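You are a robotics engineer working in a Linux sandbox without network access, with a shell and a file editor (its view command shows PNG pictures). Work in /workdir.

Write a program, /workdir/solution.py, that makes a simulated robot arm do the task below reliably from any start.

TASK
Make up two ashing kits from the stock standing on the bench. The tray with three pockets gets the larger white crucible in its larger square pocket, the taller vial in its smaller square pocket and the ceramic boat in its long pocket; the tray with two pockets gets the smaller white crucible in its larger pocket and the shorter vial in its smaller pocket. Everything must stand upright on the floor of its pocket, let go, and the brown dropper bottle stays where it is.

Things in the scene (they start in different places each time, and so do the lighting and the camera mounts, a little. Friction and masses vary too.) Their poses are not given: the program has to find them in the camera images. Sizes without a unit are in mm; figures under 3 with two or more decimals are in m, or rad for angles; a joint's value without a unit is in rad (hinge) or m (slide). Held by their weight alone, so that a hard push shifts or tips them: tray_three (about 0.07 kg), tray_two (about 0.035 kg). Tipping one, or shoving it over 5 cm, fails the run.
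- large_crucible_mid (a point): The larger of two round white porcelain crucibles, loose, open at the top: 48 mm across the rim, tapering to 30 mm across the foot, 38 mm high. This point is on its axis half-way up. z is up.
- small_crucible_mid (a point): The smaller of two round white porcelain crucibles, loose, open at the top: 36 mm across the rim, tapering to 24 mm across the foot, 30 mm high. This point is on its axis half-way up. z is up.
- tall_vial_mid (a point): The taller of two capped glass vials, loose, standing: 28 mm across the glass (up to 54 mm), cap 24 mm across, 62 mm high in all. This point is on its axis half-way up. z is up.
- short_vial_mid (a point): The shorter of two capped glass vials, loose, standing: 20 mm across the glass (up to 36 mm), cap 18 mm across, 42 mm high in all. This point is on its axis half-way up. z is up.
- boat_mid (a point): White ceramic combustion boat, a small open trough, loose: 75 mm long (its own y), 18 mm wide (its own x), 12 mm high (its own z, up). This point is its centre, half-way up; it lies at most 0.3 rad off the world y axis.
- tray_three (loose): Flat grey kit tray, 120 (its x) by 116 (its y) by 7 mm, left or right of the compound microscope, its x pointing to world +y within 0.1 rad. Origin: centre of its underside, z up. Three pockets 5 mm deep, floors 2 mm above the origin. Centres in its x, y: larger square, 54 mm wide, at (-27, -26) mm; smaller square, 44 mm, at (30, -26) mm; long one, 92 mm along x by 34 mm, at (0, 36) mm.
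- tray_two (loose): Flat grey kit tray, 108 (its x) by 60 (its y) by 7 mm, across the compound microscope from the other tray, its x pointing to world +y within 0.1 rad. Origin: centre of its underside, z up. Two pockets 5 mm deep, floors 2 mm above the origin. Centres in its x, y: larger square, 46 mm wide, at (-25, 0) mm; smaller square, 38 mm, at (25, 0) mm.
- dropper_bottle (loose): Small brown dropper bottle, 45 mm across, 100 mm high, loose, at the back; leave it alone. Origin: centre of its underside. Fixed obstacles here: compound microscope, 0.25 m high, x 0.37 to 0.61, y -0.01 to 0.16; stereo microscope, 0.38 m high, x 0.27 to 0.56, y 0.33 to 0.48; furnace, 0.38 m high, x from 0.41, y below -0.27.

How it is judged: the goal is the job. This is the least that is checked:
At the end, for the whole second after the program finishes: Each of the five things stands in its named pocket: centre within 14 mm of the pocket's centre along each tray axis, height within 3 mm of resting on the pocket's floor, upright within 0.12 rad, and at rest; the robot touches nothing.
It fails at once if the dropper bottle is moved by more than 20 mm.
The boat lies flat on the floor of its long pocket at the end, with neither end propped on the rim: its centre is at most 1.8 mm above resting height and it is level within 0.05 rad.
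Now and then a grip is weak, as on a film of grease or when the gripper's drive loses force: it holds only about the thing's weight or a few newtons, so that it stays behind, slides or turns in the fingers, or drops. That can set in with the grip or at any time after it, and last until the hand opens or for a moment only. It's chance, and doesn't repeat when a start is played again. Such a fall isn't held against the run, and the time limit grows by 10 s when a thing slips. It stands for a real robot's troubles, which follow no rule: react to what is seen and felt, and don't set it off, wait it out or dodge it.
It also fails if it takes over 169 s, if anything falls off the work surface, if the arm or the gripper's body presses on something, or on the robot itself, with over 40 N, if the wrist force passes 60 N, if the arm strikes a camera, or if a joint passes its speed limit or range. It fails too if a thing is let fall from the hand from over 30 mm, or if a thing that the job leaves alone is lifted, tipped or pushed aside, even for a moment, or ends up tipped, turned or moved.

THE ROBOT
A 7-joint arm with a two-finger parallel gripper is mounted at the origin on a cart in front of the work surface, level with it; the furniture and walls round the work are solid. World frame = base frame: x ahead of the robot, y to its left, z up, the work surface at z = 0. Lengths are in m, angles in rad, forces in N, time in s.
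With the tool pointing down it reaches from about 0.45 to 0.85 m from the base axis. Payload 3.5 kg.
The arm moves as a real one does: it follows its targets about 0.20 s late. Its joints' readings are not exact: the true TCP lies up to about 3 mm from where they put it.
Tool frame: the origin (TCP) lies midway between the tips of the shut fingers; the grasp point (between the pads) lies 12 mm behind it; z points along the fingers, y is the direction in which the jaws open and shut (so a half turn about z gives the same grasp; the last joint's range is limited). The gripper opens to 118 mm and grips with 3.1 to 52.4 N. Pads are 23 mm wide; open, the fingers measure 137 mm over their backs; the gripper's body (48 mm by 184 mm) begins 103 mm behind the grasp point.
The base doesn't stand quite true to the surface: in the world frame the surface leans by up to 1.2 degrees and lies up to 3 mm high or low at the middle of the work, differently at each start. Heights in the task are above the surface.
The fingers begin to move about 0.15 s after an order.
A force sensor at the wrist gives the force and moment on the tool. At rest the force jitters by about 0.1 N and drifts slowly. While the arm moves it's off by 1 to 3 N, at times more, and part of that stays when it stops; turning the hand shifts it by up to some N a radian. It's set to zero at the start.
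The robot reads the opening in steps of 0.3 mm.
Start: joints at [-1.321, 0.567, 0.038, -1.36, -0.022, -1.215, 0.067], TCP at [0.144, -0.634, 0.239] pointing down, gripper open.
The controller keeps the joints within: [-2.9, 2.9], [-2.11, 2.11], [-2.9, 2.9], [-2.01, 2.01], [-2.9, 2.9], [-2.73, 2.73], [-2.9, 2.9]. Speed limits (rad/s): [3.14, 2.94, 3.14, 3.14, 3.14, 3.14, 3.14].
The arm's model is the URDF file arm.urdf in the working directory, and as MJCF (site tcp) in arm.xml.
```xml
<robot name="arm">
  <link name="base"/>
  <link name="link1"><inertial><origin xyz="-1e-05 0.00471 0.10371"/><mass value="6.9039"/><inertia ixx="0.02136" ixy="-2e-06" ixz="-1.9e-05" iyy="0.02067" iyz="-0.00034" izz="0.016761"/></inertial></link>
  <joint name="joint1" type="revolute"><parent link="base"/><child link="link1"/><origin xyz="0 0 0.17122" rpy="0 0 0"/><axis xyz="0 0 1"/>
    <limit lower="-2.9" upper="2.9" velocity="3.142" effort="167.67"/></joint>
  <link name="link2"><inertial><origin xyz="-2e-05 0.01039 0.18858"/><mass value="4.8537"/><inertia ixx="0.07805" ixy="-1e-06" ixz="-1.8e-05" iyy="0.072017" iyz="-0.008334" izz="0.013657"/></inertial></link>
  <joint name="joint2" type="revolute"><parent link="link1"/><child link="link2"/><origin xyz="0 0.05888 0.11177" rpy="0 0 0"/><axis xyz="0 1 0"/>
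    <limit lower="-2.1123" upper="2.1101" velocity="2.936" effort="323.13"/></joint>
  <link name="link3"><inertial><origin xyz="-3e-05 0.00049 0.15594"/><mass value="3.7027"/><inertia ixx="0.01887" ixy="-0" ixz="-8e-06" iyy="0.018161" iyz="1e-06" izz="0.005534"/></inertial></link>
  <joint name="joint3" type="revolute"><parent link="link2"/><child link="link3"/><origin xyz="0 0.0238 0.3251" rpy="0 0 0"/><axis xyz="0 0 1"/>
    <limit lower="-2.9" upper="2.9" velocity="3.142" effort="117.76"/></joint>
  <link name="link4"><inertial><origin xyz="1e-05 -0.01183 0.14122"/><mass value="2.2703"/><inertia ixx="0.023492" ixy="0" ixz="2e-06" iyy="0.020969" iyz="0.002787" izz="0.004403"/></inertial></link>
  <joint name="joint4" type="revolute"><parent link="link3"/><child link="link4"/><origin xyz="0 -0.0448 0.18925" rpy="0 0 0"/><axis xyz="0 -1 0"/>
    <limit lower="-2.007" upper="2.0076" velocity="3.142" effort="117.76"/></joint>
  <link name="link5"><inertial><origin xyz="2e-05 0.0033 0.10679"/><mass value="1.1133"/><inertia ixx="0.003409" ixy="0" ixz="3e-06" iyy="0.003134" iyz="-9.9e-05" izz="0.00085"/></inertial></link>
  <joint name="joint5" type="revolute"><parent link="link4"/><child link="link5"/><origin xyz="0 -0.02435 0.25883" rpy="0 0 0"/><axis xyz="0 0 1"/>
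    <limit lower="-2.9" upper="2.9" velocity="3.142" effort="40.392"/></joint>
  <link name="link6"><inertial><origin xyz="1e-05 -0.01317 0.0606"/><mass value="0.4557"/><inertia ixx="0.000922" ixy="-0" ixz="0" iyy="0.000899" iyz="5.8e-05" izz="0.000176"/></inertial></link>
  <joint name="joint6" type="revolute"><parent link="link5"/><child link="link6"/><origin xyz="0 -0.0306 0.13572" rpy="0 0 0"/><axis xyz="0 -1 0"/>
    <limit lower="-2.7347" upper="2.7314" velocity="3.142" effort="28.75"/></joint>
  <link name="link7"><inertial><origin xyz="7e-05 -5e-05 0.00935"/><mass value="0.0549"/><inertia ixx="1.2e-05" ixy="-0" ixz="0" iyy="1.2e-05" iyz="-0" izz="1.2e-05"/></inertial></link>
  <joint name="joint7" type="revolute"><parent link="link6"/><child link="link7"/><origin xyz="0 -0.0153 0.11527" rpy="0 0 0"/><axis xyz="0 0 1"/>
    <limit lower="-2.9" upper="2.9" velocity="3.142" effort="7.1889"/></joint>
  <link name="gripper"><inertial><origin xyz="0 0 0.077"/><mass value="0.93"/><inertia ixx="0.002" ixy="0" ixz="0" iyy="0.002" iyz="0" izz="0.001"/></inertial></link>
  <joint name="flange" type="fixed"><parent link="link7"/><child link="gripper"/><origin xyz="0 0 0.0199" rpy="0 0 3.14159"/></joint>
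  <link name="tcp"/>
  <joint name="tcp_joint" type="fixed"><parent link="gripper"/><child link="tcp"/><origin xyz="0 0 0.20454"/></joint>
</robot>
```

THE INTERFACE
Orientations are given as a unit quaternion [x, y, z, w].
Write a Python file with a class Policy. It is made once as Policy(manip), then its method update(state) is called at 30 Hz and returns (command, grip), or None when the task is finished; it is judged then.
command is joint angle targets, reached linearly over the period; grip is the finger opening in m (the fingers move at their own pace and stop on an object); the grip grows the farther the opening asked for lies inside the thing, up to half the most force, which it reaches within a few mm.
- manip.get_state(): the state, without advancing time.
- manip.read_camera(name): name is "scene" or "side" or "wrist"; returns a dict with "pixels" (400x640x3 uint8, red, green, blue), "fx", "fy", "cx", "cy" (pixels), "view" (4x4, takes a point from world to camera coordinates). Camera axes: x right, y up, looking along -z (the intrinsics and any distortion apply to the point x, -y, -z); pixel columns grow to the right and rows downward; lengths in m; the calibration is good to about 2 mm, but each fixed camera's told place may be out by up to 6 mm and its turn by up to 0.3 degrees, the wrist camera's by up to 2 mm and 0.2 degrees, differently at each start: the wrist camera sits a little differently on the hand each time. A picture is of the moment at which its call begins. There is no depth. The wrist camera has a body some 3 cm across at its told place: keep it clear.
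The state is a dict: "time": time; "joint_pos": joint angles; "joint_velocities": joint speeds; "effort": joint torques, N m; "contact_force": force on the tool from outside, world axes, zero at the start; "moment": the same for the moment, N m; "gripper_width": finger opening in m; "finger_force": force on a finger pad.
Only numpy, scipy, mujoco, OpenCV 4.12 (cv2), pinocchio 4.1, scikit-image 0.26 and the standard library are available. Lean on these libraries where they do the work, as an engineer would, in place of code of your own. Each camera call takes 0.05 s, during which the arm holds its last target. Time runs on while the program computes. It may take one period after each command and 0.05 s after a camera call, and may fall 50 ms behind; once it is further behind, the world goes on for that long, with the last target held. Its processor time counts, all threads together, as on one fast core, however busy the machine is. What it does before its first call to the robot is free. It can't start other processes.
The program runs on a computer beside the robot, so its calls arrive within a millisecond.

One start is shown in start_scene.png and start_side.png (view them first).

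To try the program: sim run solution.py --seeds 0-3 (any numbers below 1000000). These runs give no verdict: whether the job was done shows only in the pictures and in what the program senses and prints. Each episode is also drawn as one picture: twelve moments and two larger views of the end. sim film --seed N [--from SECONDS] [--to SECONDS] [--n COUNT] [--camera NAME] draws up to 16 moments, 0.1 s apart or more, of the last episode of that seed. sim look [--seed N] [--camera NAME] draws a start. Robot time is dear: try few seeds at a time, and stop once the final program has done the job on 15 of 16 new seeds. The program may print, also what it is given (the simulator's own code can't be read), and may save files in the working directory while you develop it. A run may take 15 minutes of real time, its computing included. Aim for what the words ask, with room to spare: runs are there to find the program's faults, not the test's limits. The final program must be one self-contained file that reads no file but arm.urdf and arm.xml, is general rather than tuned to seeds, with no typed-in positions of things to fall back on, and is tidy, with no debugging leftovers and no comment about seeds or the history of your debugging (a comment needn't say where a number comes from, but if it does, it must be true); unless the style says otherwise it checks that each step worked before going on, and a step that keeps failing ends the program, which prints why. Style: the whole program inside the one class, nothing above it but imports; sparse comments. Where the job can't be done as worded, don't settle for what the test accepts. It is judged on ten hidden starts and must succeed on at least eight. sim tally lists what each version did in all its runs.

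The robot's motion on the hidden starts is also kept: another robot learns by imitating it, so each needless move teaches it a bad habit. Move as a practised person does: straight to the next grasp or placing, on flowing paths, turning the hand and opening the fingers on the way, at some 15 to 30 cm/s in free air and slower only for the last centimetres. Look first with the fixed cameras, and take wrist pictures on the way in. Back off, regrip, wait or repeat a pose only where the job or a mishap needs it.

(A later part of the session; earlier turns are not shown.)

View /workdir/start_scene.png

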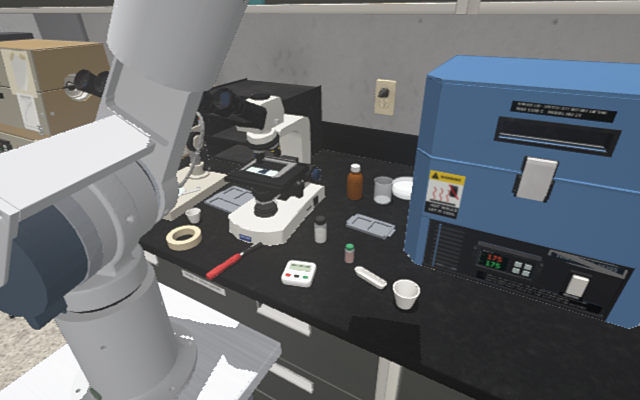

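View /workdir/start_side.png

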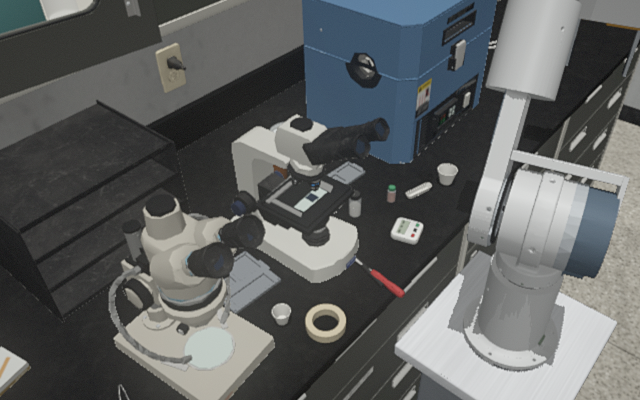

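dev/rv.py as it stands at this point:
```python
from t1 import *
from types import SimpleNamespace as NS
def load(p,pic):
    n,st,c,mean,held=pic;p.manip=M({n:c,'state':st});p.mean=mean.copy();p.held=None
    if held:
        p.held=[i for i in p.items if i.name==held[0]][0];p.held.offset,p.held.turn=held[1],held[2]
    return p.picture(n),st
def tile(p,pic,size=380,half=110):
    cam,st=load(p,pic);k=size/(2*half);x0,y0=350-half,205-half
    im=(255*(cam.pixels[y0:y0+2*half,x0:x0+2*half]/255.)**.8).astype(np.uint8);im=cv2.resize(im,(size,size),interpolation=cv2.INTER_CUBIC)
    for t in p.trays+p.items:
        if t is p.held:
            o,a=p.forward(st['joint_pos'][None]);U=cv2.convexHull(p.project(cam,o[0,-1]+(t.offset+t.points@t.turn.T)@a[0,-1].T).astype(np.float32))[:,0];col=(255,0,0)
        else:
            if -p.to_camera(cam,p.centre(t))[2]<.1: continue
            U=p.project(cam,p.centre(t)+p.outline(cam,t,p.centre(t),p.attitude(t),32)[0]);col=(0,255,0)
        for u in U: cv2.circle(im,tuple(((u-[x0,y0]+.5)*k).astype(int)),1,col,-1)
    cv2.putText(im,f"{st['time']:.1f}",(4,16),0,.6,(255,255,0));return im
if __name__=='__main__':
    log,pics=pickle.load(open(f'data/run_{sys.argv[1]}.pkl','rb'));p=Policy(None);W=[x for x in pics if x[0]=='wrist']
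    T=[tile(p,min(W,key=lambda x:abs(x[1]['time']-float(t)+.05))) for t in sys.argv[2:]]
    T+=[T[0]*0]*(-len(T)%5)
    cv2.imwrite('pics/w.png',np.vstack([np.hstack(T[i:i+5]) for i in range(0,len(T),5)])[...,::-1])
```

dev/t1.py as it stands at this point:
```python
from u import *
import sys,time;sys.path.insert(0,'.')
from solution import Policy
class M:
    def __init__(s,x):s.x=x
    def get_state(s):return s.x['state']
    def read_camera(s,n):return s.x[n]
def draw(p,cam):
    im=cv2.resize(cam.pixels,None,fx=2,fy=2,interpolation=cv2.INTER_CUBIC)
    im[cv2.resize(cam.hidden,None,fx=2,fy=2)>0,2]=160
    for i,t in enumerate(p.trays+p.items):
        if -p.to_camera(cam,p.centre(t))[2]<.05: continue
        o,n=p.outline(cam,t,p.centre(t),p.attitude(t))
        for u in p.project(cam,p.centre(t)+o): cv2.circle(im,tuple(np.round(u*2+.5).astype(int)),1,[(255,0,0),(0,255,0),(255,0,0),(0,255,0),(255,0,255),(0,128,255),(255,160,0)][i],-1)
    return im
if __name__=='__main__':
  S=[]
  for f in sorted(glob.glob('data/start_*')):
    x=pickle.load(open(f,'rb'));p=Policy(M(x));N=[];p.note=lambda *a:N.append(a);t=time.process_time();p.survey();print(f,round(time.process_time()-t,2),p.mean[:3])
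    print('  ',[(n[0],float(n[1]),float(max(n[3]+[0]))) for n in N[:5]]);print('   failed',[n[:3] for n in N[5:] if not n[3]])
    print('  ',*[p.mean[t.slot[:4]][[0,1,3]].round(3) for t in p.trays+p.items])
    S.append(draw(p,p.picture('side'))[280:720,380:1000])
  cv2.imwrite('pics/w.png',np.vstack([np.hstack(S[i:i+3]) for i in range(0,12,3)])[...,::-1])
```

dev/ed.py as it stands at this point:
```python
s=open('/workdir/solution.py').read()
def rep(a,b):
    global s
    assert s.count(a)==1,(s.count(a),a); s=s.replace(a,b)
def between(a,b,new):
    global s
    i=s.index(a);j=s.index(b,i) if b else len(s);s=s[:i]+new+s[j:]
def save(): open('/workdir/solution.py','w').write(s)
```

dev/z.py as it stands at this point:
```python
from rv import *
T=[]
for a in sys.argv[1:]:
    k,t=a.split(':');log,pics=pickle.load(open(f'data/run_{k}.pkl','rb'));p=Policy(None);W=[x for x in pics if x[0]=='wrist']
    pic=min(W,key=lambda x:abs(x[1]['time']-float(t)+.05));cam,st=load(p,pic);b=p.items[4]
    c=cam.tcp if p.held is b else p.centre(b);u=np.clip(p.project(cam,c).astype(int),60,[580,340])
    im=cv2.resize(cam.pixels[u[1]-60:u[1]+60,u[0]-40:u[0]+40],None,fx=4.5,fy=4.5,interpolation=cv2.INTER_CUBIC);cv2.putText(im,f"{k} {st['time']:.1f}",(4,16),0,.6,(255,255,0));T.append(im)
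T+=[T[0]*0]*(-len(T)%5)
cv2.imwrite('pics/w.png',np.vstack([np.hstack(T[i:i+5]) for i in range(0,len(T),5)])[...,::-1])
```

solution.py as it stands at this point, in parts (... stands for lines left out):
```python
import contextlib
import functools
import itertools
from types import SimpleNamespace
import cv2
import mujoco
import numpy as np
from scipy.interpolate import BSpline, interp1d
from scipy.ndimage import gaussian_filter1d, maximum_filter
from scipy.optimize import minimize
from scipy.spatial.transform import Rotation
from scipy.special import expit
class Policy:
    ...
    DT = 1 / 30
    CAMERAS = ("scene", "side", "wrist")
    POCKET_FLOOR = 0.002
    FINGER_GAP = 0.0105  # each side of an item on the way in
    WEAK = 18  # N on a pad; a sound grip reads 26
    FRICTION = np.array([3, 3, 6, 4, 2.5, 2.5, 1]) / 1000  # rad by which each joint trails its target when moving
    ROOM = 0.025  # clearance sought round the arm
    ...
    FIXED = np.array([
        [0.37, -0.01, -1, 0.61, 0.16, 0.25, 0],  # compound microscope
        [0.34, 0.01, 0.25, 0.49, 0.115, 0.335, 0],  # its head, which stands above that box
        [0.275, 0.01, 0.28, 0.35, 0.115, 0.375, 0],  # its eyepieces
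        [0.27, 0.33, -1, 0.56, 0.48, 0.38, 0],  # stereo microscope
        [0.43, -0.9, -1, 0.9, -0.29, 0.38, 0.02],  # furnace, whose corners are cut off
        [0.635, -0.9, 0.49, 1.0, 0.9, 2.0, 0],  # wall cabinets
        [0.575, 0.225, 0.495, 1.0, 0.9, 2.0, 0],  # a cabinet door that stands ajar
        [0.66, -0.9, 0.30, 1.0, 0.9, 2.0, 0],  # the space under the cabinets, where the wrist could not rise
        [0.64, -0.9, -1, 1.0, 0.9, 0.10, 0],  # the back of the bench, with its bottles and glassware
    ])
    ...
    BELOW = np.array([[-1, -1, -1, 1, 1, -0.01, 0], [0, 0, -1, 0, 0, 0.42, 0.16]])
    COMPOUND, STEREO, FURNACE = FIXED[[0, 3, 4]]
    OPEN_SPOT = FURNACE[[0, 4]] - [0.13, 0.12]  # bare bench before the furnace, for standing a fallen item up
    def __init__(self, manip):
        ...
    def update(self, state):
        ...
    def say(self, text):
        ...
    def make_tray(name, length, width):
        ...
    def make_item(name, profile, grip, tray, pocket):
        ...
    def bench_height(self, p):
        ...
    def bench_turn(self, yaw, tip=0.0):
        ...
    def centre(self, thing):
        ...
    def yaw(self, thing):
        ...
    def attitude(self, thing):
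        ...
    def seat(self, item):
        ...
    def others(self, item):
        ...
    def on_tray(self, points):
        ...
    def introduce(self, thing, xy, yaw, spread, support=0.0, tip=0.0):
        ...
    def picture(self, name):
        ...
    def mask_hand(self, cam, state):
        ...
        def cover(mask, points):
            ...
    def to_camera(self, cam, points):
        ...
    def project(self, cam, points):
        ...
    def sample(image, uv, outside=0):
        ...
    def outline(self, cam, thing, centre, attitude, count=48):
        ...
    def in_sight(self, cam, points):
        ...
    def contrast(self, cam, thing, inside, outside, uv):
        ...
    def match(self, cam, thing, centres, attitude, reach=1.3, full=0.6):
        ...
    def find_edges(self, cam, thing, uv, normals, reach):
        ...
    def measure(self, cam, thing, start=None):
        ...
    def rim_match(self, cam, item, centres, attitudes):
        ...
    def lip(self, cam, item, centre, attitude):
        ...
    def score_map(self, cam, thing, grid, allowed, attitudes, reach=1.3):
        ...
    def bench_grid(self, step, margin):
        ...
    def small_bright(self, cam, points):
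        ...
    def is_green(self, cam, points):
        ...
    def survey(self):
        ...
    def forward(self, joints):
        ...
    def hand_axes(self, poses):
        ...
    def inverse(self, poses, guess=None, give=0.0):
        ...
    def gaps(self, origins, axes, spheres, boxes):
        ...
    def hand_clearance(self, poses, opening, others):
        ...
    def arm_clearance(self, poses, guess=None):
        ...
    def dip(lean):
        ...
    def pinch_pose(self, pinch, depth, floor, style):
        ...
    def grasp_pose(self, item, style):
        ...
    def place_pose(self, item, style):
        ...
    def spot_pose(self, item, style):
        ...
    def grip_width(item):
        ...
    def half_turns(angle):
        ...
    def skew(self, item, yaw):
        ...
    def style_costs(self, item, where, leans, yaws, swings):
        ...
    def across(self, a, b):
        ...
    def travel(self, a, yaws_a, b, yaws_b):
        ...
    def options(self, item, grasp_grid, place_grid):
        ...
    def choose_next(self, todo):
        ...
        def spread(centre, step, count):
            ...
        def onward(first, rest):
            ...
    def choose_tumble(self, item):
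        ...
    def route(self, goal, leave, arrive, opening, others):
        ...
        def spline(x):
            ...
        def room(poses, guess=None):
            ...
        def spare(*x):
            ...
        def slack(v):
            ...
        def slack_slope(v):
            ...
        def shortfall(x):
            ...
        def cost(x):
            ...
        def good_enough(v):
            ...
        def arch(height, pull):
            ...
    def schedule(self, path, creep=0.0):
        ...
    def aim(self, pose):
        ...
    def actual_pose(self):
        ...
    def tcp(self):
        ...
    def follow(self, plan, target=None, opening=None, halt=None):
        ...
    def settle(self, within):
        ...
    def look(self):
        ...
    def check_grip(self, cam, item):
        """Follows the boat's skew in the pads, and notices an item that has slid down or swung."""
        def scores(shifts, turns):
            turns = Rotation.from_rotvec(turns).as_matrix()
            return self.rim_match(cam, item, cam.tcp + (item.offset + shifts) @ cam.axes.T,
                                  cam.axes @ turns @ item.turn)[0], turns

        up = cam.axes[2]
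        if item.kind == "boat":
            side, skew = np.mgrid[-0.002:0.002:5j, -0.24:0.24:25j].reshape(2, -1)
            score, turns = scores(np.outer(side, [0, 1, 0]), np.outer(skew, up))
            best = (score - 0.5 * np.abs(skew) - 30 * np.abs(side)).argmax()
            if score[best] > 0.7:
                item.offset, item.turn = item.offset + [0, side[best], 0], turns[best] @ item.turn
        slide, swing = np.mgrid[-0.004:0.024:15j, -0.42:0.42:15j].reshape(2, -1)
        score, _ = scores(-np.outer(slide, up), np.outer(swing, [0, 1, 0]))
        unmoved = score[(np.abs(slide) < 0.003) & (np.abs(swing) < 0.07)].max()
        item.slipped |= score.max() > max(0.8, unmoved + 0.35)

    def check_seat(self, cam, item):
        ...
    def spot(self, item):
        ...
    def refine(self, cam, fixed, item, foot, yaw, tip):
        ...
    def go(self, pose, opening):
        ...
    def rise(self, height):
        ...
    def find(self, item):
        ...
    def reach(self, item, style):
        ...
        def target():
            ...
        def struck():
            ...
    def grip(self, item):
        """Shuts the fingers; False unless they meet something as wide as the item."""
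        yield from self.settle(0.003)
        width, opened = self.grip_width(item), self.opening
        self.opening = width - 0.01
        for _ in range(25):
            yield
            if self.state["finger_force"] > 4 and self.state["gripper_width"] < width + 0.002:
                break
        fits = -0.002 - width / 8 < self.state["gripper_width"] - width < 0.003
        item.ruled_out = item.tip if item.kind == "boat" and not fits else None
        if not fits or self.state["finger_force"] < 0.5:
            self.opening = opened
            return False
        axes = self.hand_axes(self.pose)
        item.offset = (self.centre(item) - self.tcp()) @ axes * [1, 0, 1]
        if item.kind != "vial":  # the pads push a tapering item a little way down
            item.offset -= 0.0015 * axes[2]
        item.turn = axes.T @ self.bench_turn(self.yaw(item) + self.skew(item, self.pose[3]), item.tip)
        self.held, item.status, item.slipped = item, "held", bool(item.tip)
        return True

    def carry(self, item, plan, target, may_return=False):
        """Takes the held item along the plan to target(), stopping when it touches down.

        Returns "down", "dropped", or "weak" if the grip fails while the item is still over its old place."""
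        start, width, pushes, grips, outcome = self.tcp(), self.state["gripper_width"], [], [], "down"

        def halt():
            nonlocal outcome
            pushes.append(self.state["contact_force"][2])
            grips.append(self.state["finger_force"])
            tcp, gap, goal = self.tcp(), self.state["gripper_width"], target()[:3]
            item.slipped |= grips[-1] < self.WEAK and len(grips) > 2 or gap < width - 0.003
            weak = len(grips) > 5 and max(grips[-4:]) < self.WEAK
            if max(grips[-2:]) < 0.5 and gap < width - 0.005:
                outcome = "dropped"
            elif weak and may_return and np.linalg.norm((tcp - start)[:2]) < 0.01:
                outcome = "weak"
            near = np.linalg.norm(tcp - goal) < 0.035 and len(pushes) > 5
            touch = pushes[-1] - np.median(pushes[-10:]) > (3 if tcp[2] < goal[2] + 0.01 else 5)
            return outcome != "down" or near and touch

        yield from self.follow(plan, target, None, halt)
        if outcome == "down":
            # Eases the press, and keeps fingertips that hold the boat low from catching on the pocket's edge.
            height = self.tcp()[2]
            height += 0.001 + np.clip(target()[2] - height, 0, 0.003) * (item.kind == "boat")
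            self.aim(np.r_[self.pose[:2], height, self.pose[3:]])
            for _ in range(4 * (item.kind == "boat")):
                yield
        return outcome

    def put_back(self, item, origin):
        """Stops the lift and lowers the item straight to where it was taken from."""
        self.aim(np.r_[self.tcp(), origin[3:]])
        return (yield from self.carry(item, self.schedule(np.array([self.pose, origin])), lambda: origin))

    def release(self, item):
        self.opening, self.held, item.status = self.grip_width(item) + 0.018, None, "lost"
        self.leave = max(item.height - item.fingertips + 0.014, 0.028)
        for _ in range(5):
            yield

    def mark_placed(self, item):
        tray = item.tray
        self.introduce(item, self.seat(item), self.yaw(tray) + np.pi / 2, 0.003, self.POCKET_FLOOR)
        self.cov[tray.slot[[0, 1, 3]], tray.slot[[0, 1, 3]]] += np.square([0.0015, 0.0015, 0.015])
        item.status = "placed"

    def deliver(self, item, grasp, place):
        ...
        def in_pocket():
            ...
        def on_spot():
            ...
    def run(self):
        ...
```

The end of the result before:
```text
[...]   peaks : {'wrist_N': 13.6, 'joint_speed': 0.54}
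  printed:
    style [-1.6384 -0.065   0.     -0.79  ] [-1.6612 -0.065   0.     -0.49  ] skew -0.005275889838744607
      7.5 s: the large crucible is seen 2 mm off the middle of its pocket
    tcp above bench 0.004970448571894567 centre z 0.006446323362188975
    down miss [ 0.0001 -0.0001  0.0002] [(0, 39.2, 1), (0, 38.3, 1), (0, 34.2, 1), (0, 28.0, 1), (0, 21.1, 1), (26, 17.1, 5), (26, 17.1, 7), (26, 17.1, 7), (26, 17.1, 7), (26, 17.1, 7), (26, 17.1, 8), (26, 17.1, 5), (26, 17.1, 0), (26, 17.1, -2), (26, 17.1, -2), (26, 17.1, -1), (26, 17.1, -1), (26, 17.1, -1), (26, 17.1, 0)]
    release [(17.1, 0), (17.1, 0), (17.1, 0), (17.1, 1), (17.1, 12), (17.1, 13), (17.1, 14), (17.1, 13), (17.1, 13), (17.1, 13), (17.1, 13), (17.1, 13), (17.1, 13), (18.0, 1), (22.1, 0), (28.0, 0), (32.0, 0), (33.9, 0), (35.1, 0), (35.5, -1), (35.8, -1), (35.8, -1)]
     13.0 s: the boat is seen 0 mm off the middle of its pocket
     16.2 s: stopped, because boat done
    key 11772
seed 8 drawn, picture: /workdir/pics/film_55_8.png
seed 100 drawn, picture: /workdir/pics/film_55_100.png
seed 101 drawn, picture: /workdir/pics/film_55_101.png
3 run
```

```bash
cd /workdir && export OMP_NUM_THREADS=1; python3 dev/z.py 30752:2.6 30752:4.3 30752:5.6 30752:7.6 30752:8.1 92035:10 92035:11.4 92035:13.6 92035:15.5 92035:16; cp pics/w.png pics/w1.png; python3 dev/rv.py 92035 11.4 12.6 13.6 15.5 16
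```

View /workdir/pics/w1.png

View /workdir/pics/w.png

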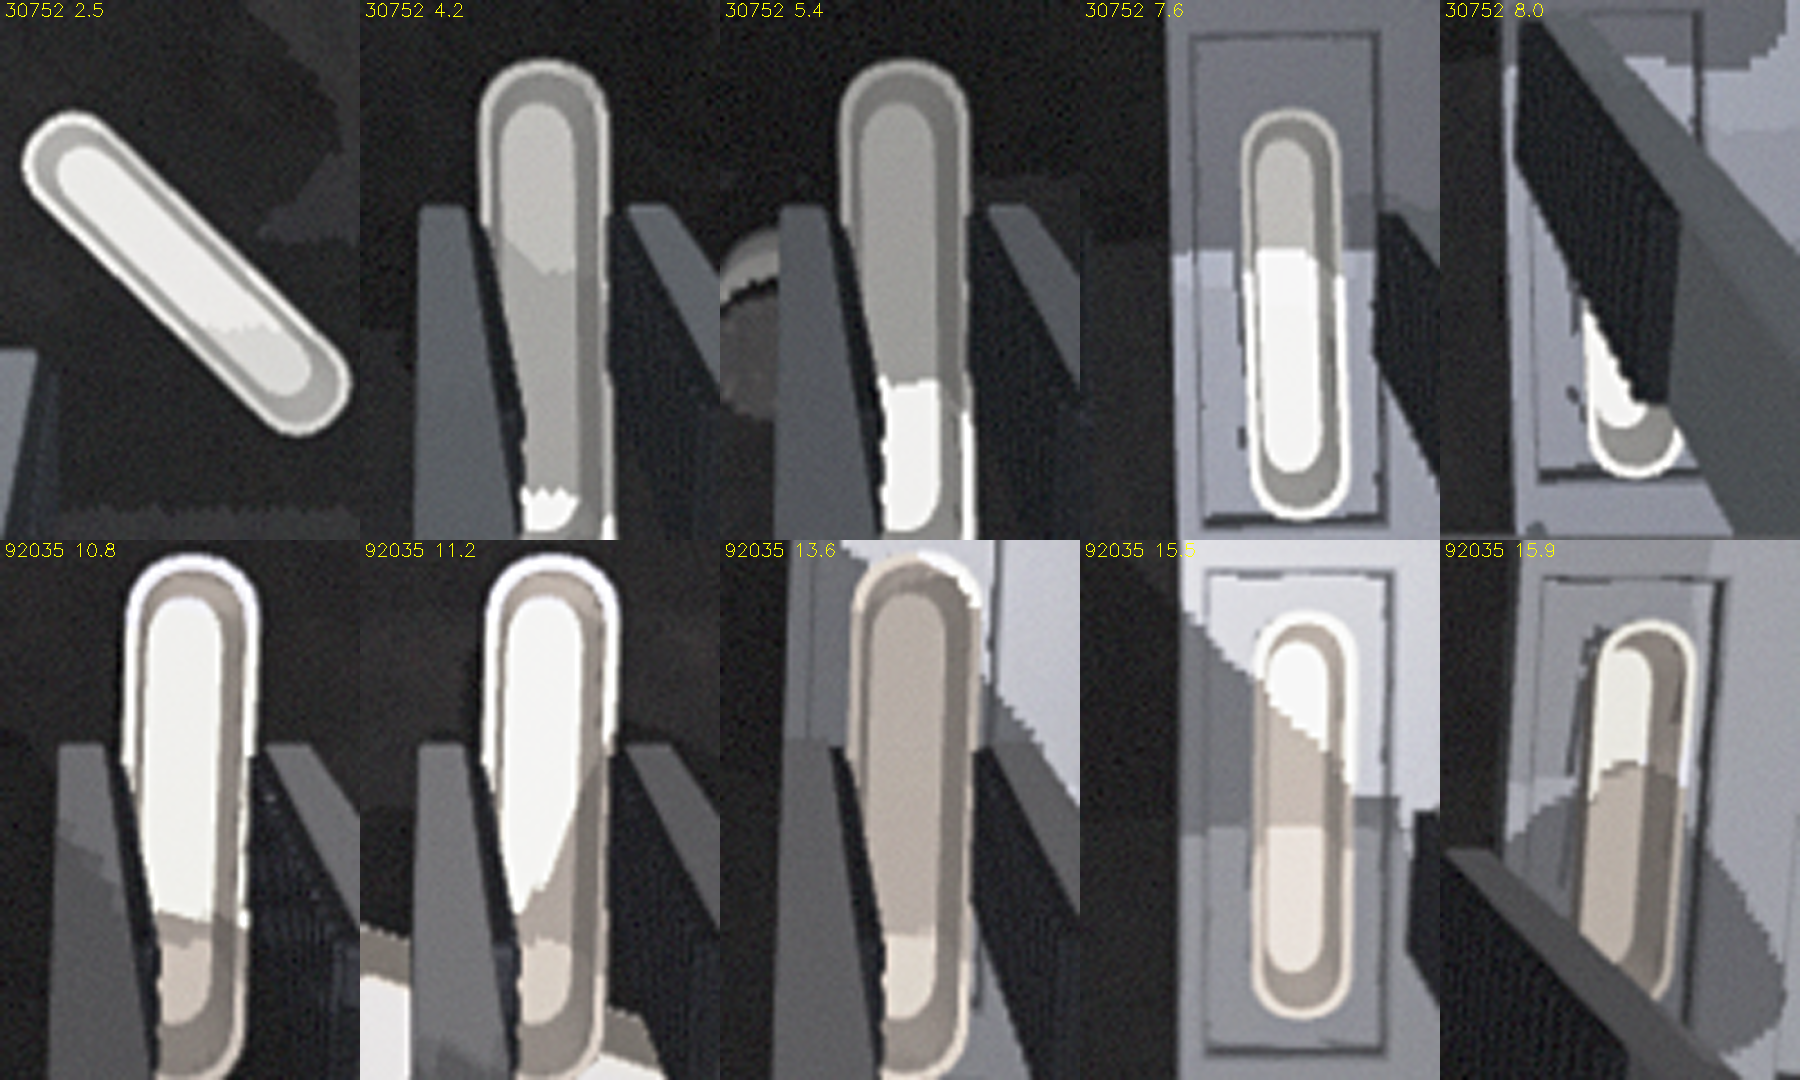

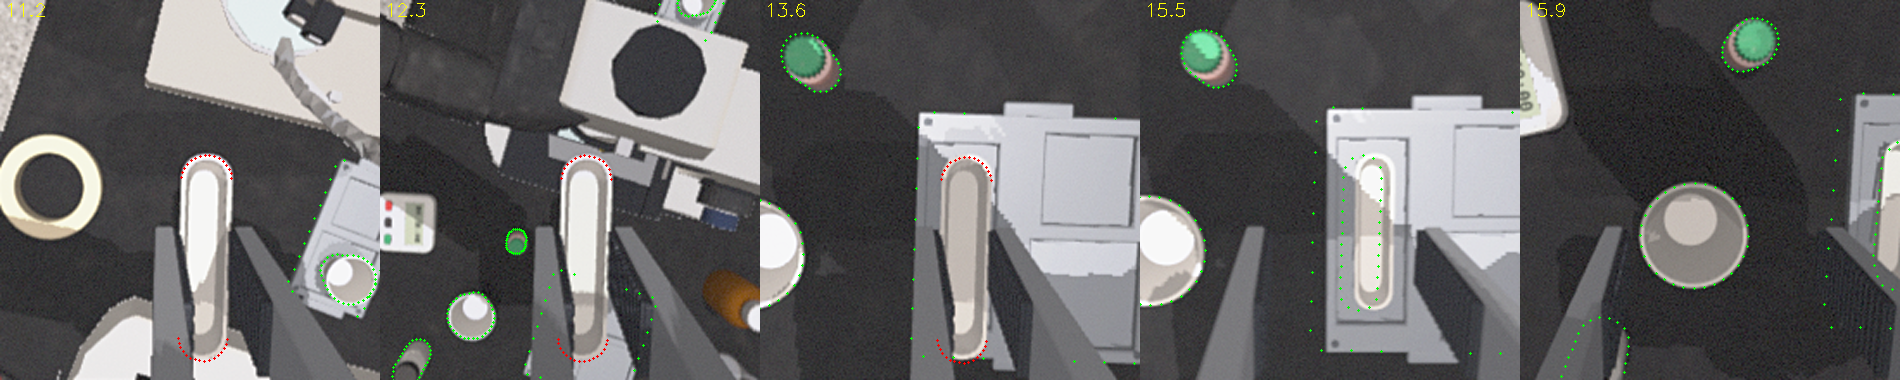

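```bash
cd /workdir && export OMP_NUM_THREADS=1; python3 - <<'E'
import sys;sys.path.insert(0,'dev')
from t1 import *
np.set_printoptions(precision=1,suppress=True)
p=Policy(None);log,pics=pickle.load(open('data/run_92035.pkl','rb'))
for l in log:
    if 14.2<l[0]['time']<15.2: print(round(l[0]['time'],2),p.forward(np.array([l[0]['joint_pos'],l[1]]))[0][:,-1].ravel()*1e3,l[0]['contact_force'],round(l[0]['gripper_width']*1e3,1),round(l[0]['finger_force'],1))
E
sim film --seed 8 --from 14.3 --to 15.1 --n 6 --camera wrist
```

View /workdir/pics/part_11_8.png

```text
14.22 [ 495.9 -150.1   12.7  495.9 -149.9   10.2] [ 2.1  2.  -0.2] 17.1 26.0
14.25 [ 496.  -150.1   12.3  495.9 -149.9   10. ] [ 1.7  2.2 -0.4] 17.1 26.0
14.28 [ 496.  -150.    11.9  495.9 -149.9    9.8] [ 1.6  2.1 -0.2] 17.1 26.0
14.32 [ 496.  -150.    11.6  495.9 -149.9    9.6] [ 2.   2.1 -0.1] 17.1 26.0
14.35 [ 496.  -150.    11.3  495.9 -149.9    9.4] [ 1.6  2.1 -0.1] 17.1 26.0
14.38 [ 496.  -150.    11.   495.9 -149.9    9.2] [ 2.   2.2 -0.3] 17.1 26.0
14.42 [ 496.  -150.    10.7  495.9 -149.9    9. ] [ 1.9  1.9 -0.5] 17.1 26.0
14.45 [ 496.  -150.    10.5  495.9 -149.9    8.8] [ 2.   2.  -0.2] 17.1 26.0
14.48 [ 496.  -150.    10.2  495.9 -149.9    8.6] [ 1.9  2.1 -0.4] 17.1 26.0
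14.52 [ 496.  -149.9   10.   495.9 -149.9    8.4] [2.  2.2 1. ] 17.1 26.0
14.55 [ 496.  -149.9    9.9  496.1 -149.8   12.5] [ 1.   2.6 11.2] 17.1 26.0
14.58 [ 495.9 -149.9    9.9  495.9 -149.9   11.1] [ 0.7  2.4 13.8] 17.1 26.1
14.62 [ 496.  -149.9    9.9  495.9 -149.9   11.1] [ 0.6  2.4 13.9] 17.1 26.1
14.65 [ 496.  -149.9    9.9  495.9 -149.9   11.1] [ 0.5  2.4 14. ] 17.1 26.1
14.68 [ 496.  -149.9    9.9  495.9 -149.9   11.1] [ 0.5  2.4 14. ] 17.1 26.1
14.72 [ 495.9 -149.9    9.9  495.9 -149.9   11.1] [ 0.6  2.4 14.1] 17.1 26.1
14.75 [ 496.  -149.9    9.9  495.9 -149.9   11.1] [ 0.5  2.4 13.9] 17.1 26.1
14.78 [ 495.9 -150.     9.9  495.9 -149.9   11.1] [ 0.6  2.5 13.9] 17.1 26.1
14.82 [ 496.  -149.9    9.9  495.9 -149.9   11.1] [ 0.5  2.4 13.9] 17.1 26.1
14.85 [ 495.9 -150.     9.8  496.  -149.9   11.9] [2.2 0.6 0.7] 18.0 0.7
14.88 [ 496.  -149.9    9.8  496.  -149.9   12.9] [1.4 2.1 0.8] 22.1 0.7
14.92 [ 495.9 -149.9    9.7  496.1 -149.9   14.8] [0.4 1.8 2. ] 28.0 1.3
14.95 [ 495.9 -149.9    9.8  496.2 -149.8   17.7] [1.1 2.3 1.9] 32.0 0.9
14.98 [ 495.9 -149.9    9.8  496.3 -149.8   21.5] [1.  2.  1.8] 33.9 0.9
15.02 [ 495.9 -149.9    9.8  496.5 -149.7   26.4] [0.7 1.9 2.1] 35.1 1.0
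15.05 [ 495.9 -150.    10.   496.6 -149.8   32.2] [ 1.3  2.7 -0.1] 35.5 0.3
15.08 [ 495.7 -150.6   10.7  496.5 -149.8   38.7] [ 1.9  1.8 -0.9] 35.8 0.0
15.12 [ 495.3 -151.    12.4  496.1 -149.9   45.4] [ 2.2  2.2 -1.4] 35.8 0.0
15.15 [ 494.6 -150.9   15.1  494.9 -150.    52. ] [ 2.4  2.3 -1.5] 36.1 0.0
15.18 [ 494.  -150.8   18.7  492.7 -150.1   58. ] [ 1.5  2.4 -2.2] 36.1 0.0
picture: /workdir/pics/part_11_8.png
```

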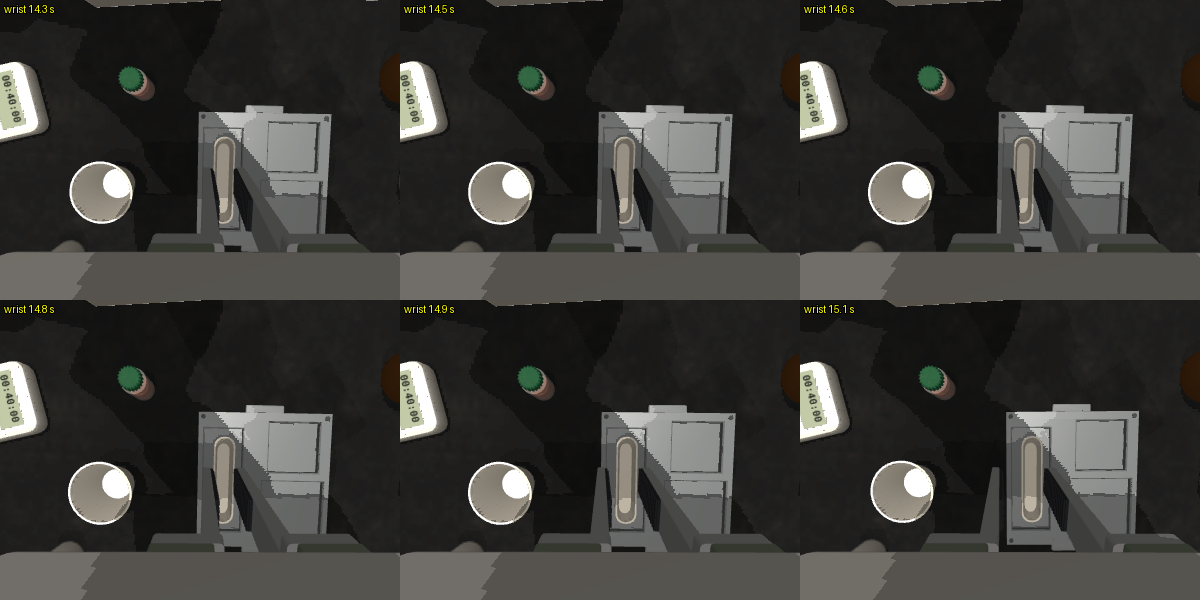

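```bash
cd /workdir && export OMP_NUM_THREADS=1; cat > dev/e1.py <<'E'
from ed import *
between('''            # Eases the press, and keeps''','''        return outcome
''','''            self.aim(np.r_[self.pose[:2], self.tcp()[2] + 0.001, self.pose[3:]])
            if item.kind == "boat":  # the fingertips are level with the tray's top, and would drag it as they open
                self.aim(np.r_[self.pose[:2], max(self.pose[2], target()[2]) + 0.0035, self.pose[3:]])
                for _ in range(4):
                    yield
''')
rep("np.square([0.0015, 0.0015, 0.015])","np.square([0.003, 0.003, 0.02])")
rep('''turns[best] @ item.turn
''','''turns[best] @ item.turn
                along = np.linspace(-0.01, 0.01, 21)
                score, _ = scores(np.outer(along, item.turn[:, 1]), np.zeros((1, 3)))
                item.offset += along[(score - 10 * np.abs(along)).argmax()] * item.turn[:, 1]
''')
rep("Follows the boat's skew in the pads,","Follows the boat's place in the pads,")
rep('''        if item.kind != "vial":  # the pads push a tapering item a little way down''','''        if item.kind == "crucible":  # the pads push its tapering wall a little way down''')
save()
E
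python3 dev/e1.py; cat > dev/t22.py <<'E'
from rv import *
np.set_printoptions(precision=1,suppress=True)
for k in (30752,92035,11772,31102,3561,49635):
    log,pics=pickle.load(open(f'data/run_{k}.pkl','rb'));p=Policy(None);b=p.items[4];b.slipped=False;R=[];st=None
    for pic in pics:
        if pic[0]=='wrist' and pic[4] and pic[4][0]=='boat':
            cam,_=load(p,pic)
            if st is None: st=o0=b.offset.copy();st=(st,b.turn.copy())
            b.offset,b.turn=st[0].copy(),st[1];p.check_grip(cam,b);st=(b.offset.copy(),b.turn);R.append(round((b.offset-o0)[0]*1e3))
    print(k,R)
E
python3 dev/t22.py; cat solution.py dev/tail.py dev/boat.py > dev/logged.py; sim run dev/logged.py --seeds 101,8 | sed "s/(forces smoothed.*limit)//"
```

```text
30752 [0, 0, 0, 0, 0]
92035 [0, 1, 1, 1, 1, 1, 1, 1]
11772 [-1, -1, -1]
31102 [0, 0, 0, 0, 0, 0, 0, 0]
3561 [0, 0, 0, 0, 0, 0, 0, 0]
49635 [0, 0, 0, 0, 0, 0, 0, 0]
seed 101: ran (15.47 s, 1.01 s of it while the program computed)
  peaks : {'wrist_N': 14.07, 'joint_speed': 0.55}
  printed:
    style [ 0.7604 -0.239   0.     -0.79  ] [ 1.4981 -0.217   0.      0.38  ] skew -0.6799999999999999
    tcp above bench 0.0038085582283234514 centre z 0.005547002870783287
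    down miss [-0.0001 -0.0001  0.0002] [(0, 49.4, 0), (0, 42.6, 0), (0, 35.1, 0), (0, 27.7, 0), (0, 19.9, 0), (26, 17.1, 1), (26, 17.1, 4), (26, 17.1, 4), (26, 17.1, 4), (26, 17.1, 4), (26, 17.1, 4), (26, 17.1, 3), (26, 17.1, -1), (26, 17.1, -1), (26, 17.1, -2), (26, 17.1, -2), (26, 17.1, -3), (26, 17.1, -1), (26, 17.1, -1)]
    release [(17.1, 0), (17.1, 0), (17.1, 0), (17.1, 2), (17.1, 8), (17.1, 14), (17.1, 14), (17.1, 14), (17.1, 14), (17.1, 14), (17.1, 12), (17.1, 5), (17.1, 1), (18.0, -1), (22.1, 0), (28.0, 0), (32.0, 0), (33.9, 0), (35.1, 0), (35.5, -1), (35.8, -1), (35.8, -1)]
      8.2 s: the boat is seen 0 mm off the middle of its pocket
     14.0 s: stopped, because boat done
    key 30752
seed 8: ran (20.77 s, 0.42 s of it while the program computed)
  peaks : {'wrist_N': 13.91, 'joint_speed': 0.54}
  printed:
    style [ 1.8445 -0.174   0.     -0.95  ] [ 1.6291 -0.174   0.     -0.49  ] skew 0.20451297520075573
      8.6 s: the small crucible is seen 2 mm off the middle of its pocket
    tcp above bench 0.004984646734987832 centre z 0.006672078201769042
    down miss [-0.     -0.0001 -0.    ] [(0, 42.6, 0), (0, 38.6, 0), (0, 32.7, 0), (0, 25.8, 0), (4, 18.3, 0), (26, 17.1, 3), (26, 17.1, 3), (26, 17.1, 3), (26, 17.1, 3), (26, 17.1, 3), (26, 17.1, 3), (26, 17.1, 0), (26, 17.1, -1), (26, 17.1, -1), (26, 17.1, -2), (26, 17.1, -2), (26, 17.1, -2), (26, 17.1, -1), (26, 17.1, -1)]
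    release [(17.1, 0), (17.1, 0), (17.1, 0), (17.1, 1), (17.1, 11), (17.1, 14), (17.1, 14), (17.1, 14), (17.1, 14), (17.1, 14), (17.1, 13), (17.1, 5), (17.1, 0), (18.0, -1), (22.1, 0), (28.0, 0), (32.0, 0), (33.9, 0), (35.1, 0), (35.5, -1), (35.8, -1), (35.8, -1)]
     15.6 s: the boat is seen 0 mm off the middle of its pocket
     19.3 s: stopped, because boat done
    key 92035
seed 8 drawn, picture: /workdir/pics/film_57_8.png
seed 101 drawn, picture: /workdir/pics/film_57_101.png
2 run
```

```bash
cd /workdir && export OMP_NUM_THREADS=1; python3 - <<'E'
import sys;sys.path.insert(0,'dev')
from t1 import *
np.set_printoptions(precision=1,suppress=True)
p=Policy(None);log,pics=pickle.load(open('data/run_49635.pkl','rb'))
for l in log:
    if 26.85<l[0]['time']<27.7: print(round(l[0]['time'],2),p.forward(np.array([l[0]['joint_pos'],l[1]]))[0][:,-1].ravel()*1e3,l[0]['contact_force'],round(l[0]['gripper_width']*1e3,1),round(l[0]['finger_force'],1))
E
sim film --seed 14 --from 26.8 --to 27.8 --n 9 --camera wrist
```

View /workdir/pics/part_12_14.png

```text
26.88 [ 367.7 -244.3   19.9  368.7 -243.6   33.8] [ 0.1  0.  -0.2] 34.2 6.2
26.91 [ 367.6 -244.3   20.   369.  -243.5   39.5] [ 0.7 -0.  -0.9] 34.5 2.3
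26.94 [ 366.8 -244.5   20.7  369.2 -243.2   45.7] [-0.4 -0.6 -1.1] 34.8 1.8
26.98 [ 365.7 -244.7   22.4  362.  -246.9   23.1] [-0.7 -0.  -1. ] 34.8 1.7
27.06 [ 363.6 -245.    29.9  366.2 -244.3   21.4] [ 0.6 -0.9 -0.9] 29.9 0.0
27.09 [ 363.6 -244.8   33.3  366.  -244.6   21.9] [-0.5 -0.5  1.5] 28.0 0.0
27.12 [ 364.5 -244.4   34.8  366.  -244.6   21.9] [ 1.2 -0.   1.8] 27.1 0.0
27.16 [ 365.4 -244.2   34.2  366.  -244.6   21.9] [0.2 0.1 0.5] 26.4 0.0
27.19 [ 366.6 -244.    32.5  366.  -244.6   21.9] [ 0.8 -0.7  0.7] 26.1 0.0
27.23 [ 367.3 -244.    30.4  366.  -244.6   21.9] [-0.2  0.   0.1] 26.1 0.1
27.26 [ 367.4 -244.3   28.2  366.  -244.4   22.7] [0.3 0.1 0.3] 27.1 0.0
27.37 [ 366.5 -245.    23.5  366.  -244.    23.5] [ 1.2  0.1 -0.7] 45.4 0.0
27.4 [ 366.2 -245.1   22.9  366.  -243.2   25.1] [ 0.5  0.1 -0.8] 49.8 0.0
27.43 [ 366.  -245.    22.6  366.  -241.8   27. ] [ 0.3  0.5 -0.2] 51.9 0.0
27.47 [ 365.8 -244.9   22.6  366.2 -239.5   29.4] [ 0.7  0.2 -0.4] 52.9 0.0
27.5 [ 365.6 -245.    22.9  366.5 -236.6   32.7] [ 0.6  0.4 -0.1] 54.1 0.0
27.53 [ 365.4 -244.9   23.5  366.9 -233.2   37.1] [ 0.4 -0.7 -0. ] 55.7 0.0
27.57 [ 365.3 -244.3   24.4  367.6 -229.7   42.9] [ 0.4 -0.4 -0.3] 56.3 0.0
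27.6 [ 365.3 -243.1   25.5  368.2 -226.6   49.5] [ 1.9  0.3 -0.7] 56.6 0.0
27.63 [ 364.6 -241.4   27.2  368.1 -224.3   55.8] [ 0.8  0.  -0.5] 56.9 0.0
27.67 [ 363.6 -239.3   29.5  368.5 -221.7   60.1] [ 0.5 -0.1  0.9] 56.9 0.0
picture: /workdir/pics/part_12_14.png
```

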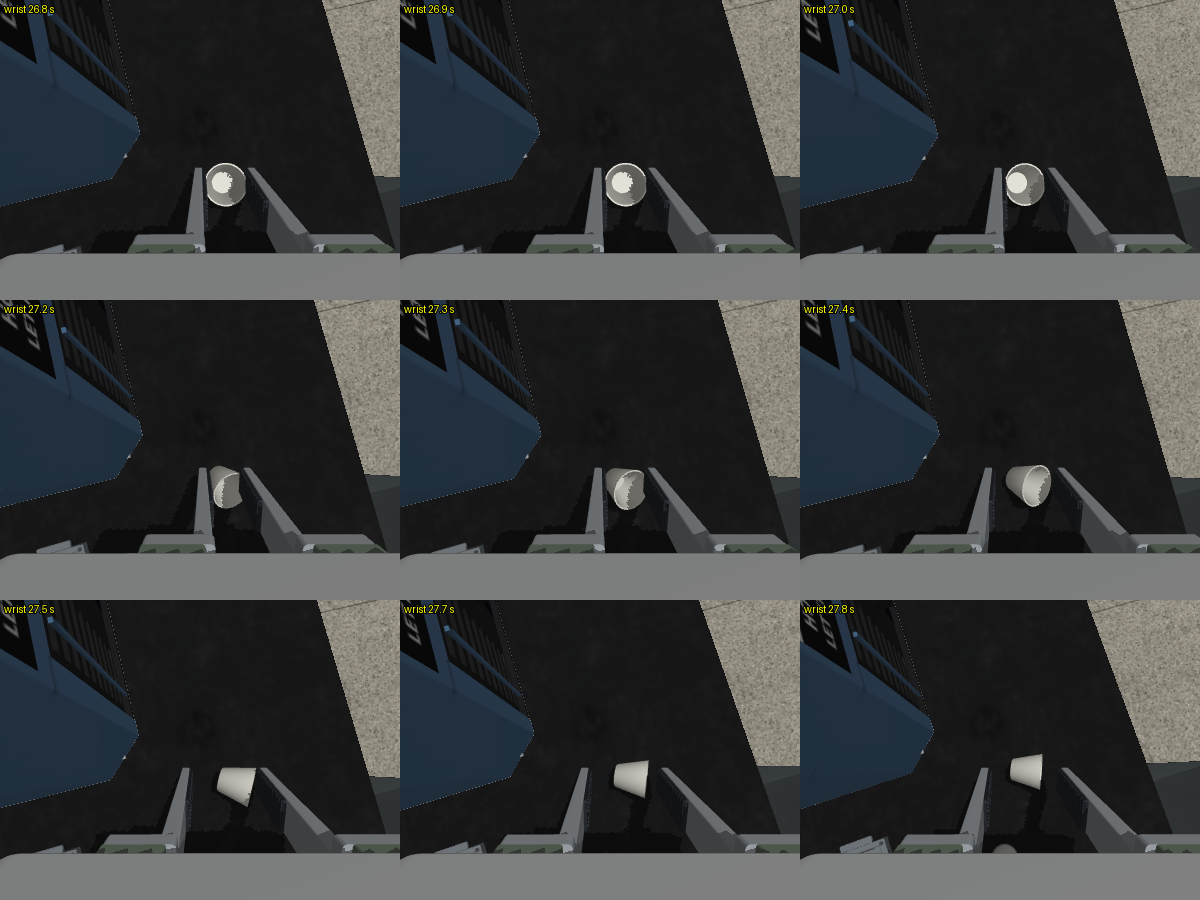

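```bash
cd /workdir && export OMP_NUM_THREADS=1; cat > dev/e1.py <<'E'
from ed import *
between('''                along = np.linspace''','''        slide, swing =''','')
rep("Follows the boat's place in the pads,","Follows the boat's skew in the pads,")
rep('''                for _ in range(4):
                    yield
        return outcome''','''                for _ in range(5):
                    yield
        return outcome''')
between('''        """Stops the lift and lowers''','''    def release''','''        """Lowers the item to where it was taken from."""
        above = origin + [0, 0, 0.6 * (self.pose[2] - origin[2]), 0, 0, 0, 0]
        return (yield from self.carry(item, self.schedule(np.array([self.pose, above, origin])), lambda: origin))

''')
rep('''        axes = self.hand_axes(self.pose)
        item.offset =''','''        # Just deep enough for the full force: fingers that close on would roll a slipping crucible over.
        self.opening = min(self.state["gripper_width"], width - 0.001) - 0.0035
        axes = self.hand_axes(self.pose)
        item.offset =''')
rep('''len(grips) > 2 or gap < width - 0.003''','''len(grips) > 2 or gap < self.opening + 0.001''')
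rep('''gap < width - 0.005:''','''gap < self.opening + 0.001:''')
rep('''start, width, pushes, grips, outcome = self.tcp(), self.state["gripper_width"], [], [], "down"''','''start, pushes, grips, outcome = self.tcp(), [], [], "down"''')
save()
E
python3 dev/e1.py; cat > dev/ff.py <<'E'

Logged = Policy
class Policy(Logged):
    def carry(s, item, plan, target, may_return=False):
        n = len(s.log); o = s.opening; r = yield from super().carry(item, plan, target, may_return)
        F = [l[0]['finger_force'] for l in s.log[n + 2:]] or [0]
        print(item.name, r, 'cmd', round(o * 1e3, 1), 'w', round(s.state['gripper_width'] * 1e3, 1), 'F', np.round([min(F), np.median(F)], 1), 'miss', s.tcp() - target()[:3])
        return r
E
cat solution.py dev/tail.py dev/ff.py > dev/logged.py; sim run dev/logged.py --seeds 18,19 | sed "s/(forces smoothed.*limit)//"
```

```text
seed 18: ran (37.56 s, 0.89 s of it while the program computed)
  peaks : {'wrist_N': 11.59, 'joint_speed': 0.55}
  printed:
    short vial down cmd 15.5 w 19.0 F [26.2 26.2] miss [ 0.     -0.0001 -0.0015]
      7.6 s: the short vial is seen 1 mm off the middle of its pocket
    small crucible down cmd 30.4 w 33.6 F [26.2 26.2] miss [-0.0002 -0.      0.0013]
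     12.0 s: the small crucible is seen 1 mm off the middle of its pocket
    large crucible down cmd 42.5 w 45.7 F [26.2 26.2] miss [0.0002 0.0001 0.0003]
     19.2 s: the large crucible is seen 0 mm off the middle of its pocket
    boat down cmd 13.5 w 17.1 F [26.1 26.1] miss [0.0003 0.     0.0001]
     31.1 s: the boat is seen 1 mm off the middle of its pocket
    tall vial down cmd 23.5 w 27.1 F [26.2 26.2] miss [-0.0004 -0.0001  0.0025]
     36.0 s: the tall vial is seen 2 mm off the middle of its pocket
     36.0 s: both kits are made up
    key 9045
seed 19: ran (32.66 s, 0.97 s of it while the program computed)
  peaks : {'wrist_N': 14.94, 'joint_speed': 0.54}
  printed:
    large crucible down cmd 42.5 w 45.7 F [26.2 26.2] miss [-0.0001 -0.0003  0.0016]
      7.3 s: the large crucible is seen 1 mm off the middle of its pocket
    boat down cmd 13.5 w 17.1 F [26.1 26.1] miss [ 0.0002 -0.0001  0.0008]
     12.3 s: the boat is seen 0 mm off the middle of its pocket
    tall vial down cmd 23.5 w 27.1 F [26.2 26.2] miss [ 0.0003 -0.0001  0.0021]
     16.8 s: the tall vial is seen 2 mm off the middle of its pocket
    small crucible down cmd 30.4 w 33.6 F [26.2 26.2] miss [ 0.0001 -0.0001  0.0015]
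     23.9 s: the small crucible is seen 1 mm off the middle of its pocket
    short vial down cmd 15.5 w 19.0 F [26.2 26.2] miss [-0.0002  0.0003  0.0015]
     31.1 s: the short vial is seen 1 mm off the middle of its pocket
     31.1 s: both kits are made up
    key 8908
seed 18 drawn, picture: /workdir/pics/film_59_18.png
seed 19 drawn, picture: /workdir/pics/film_59_19.png
2 run
```

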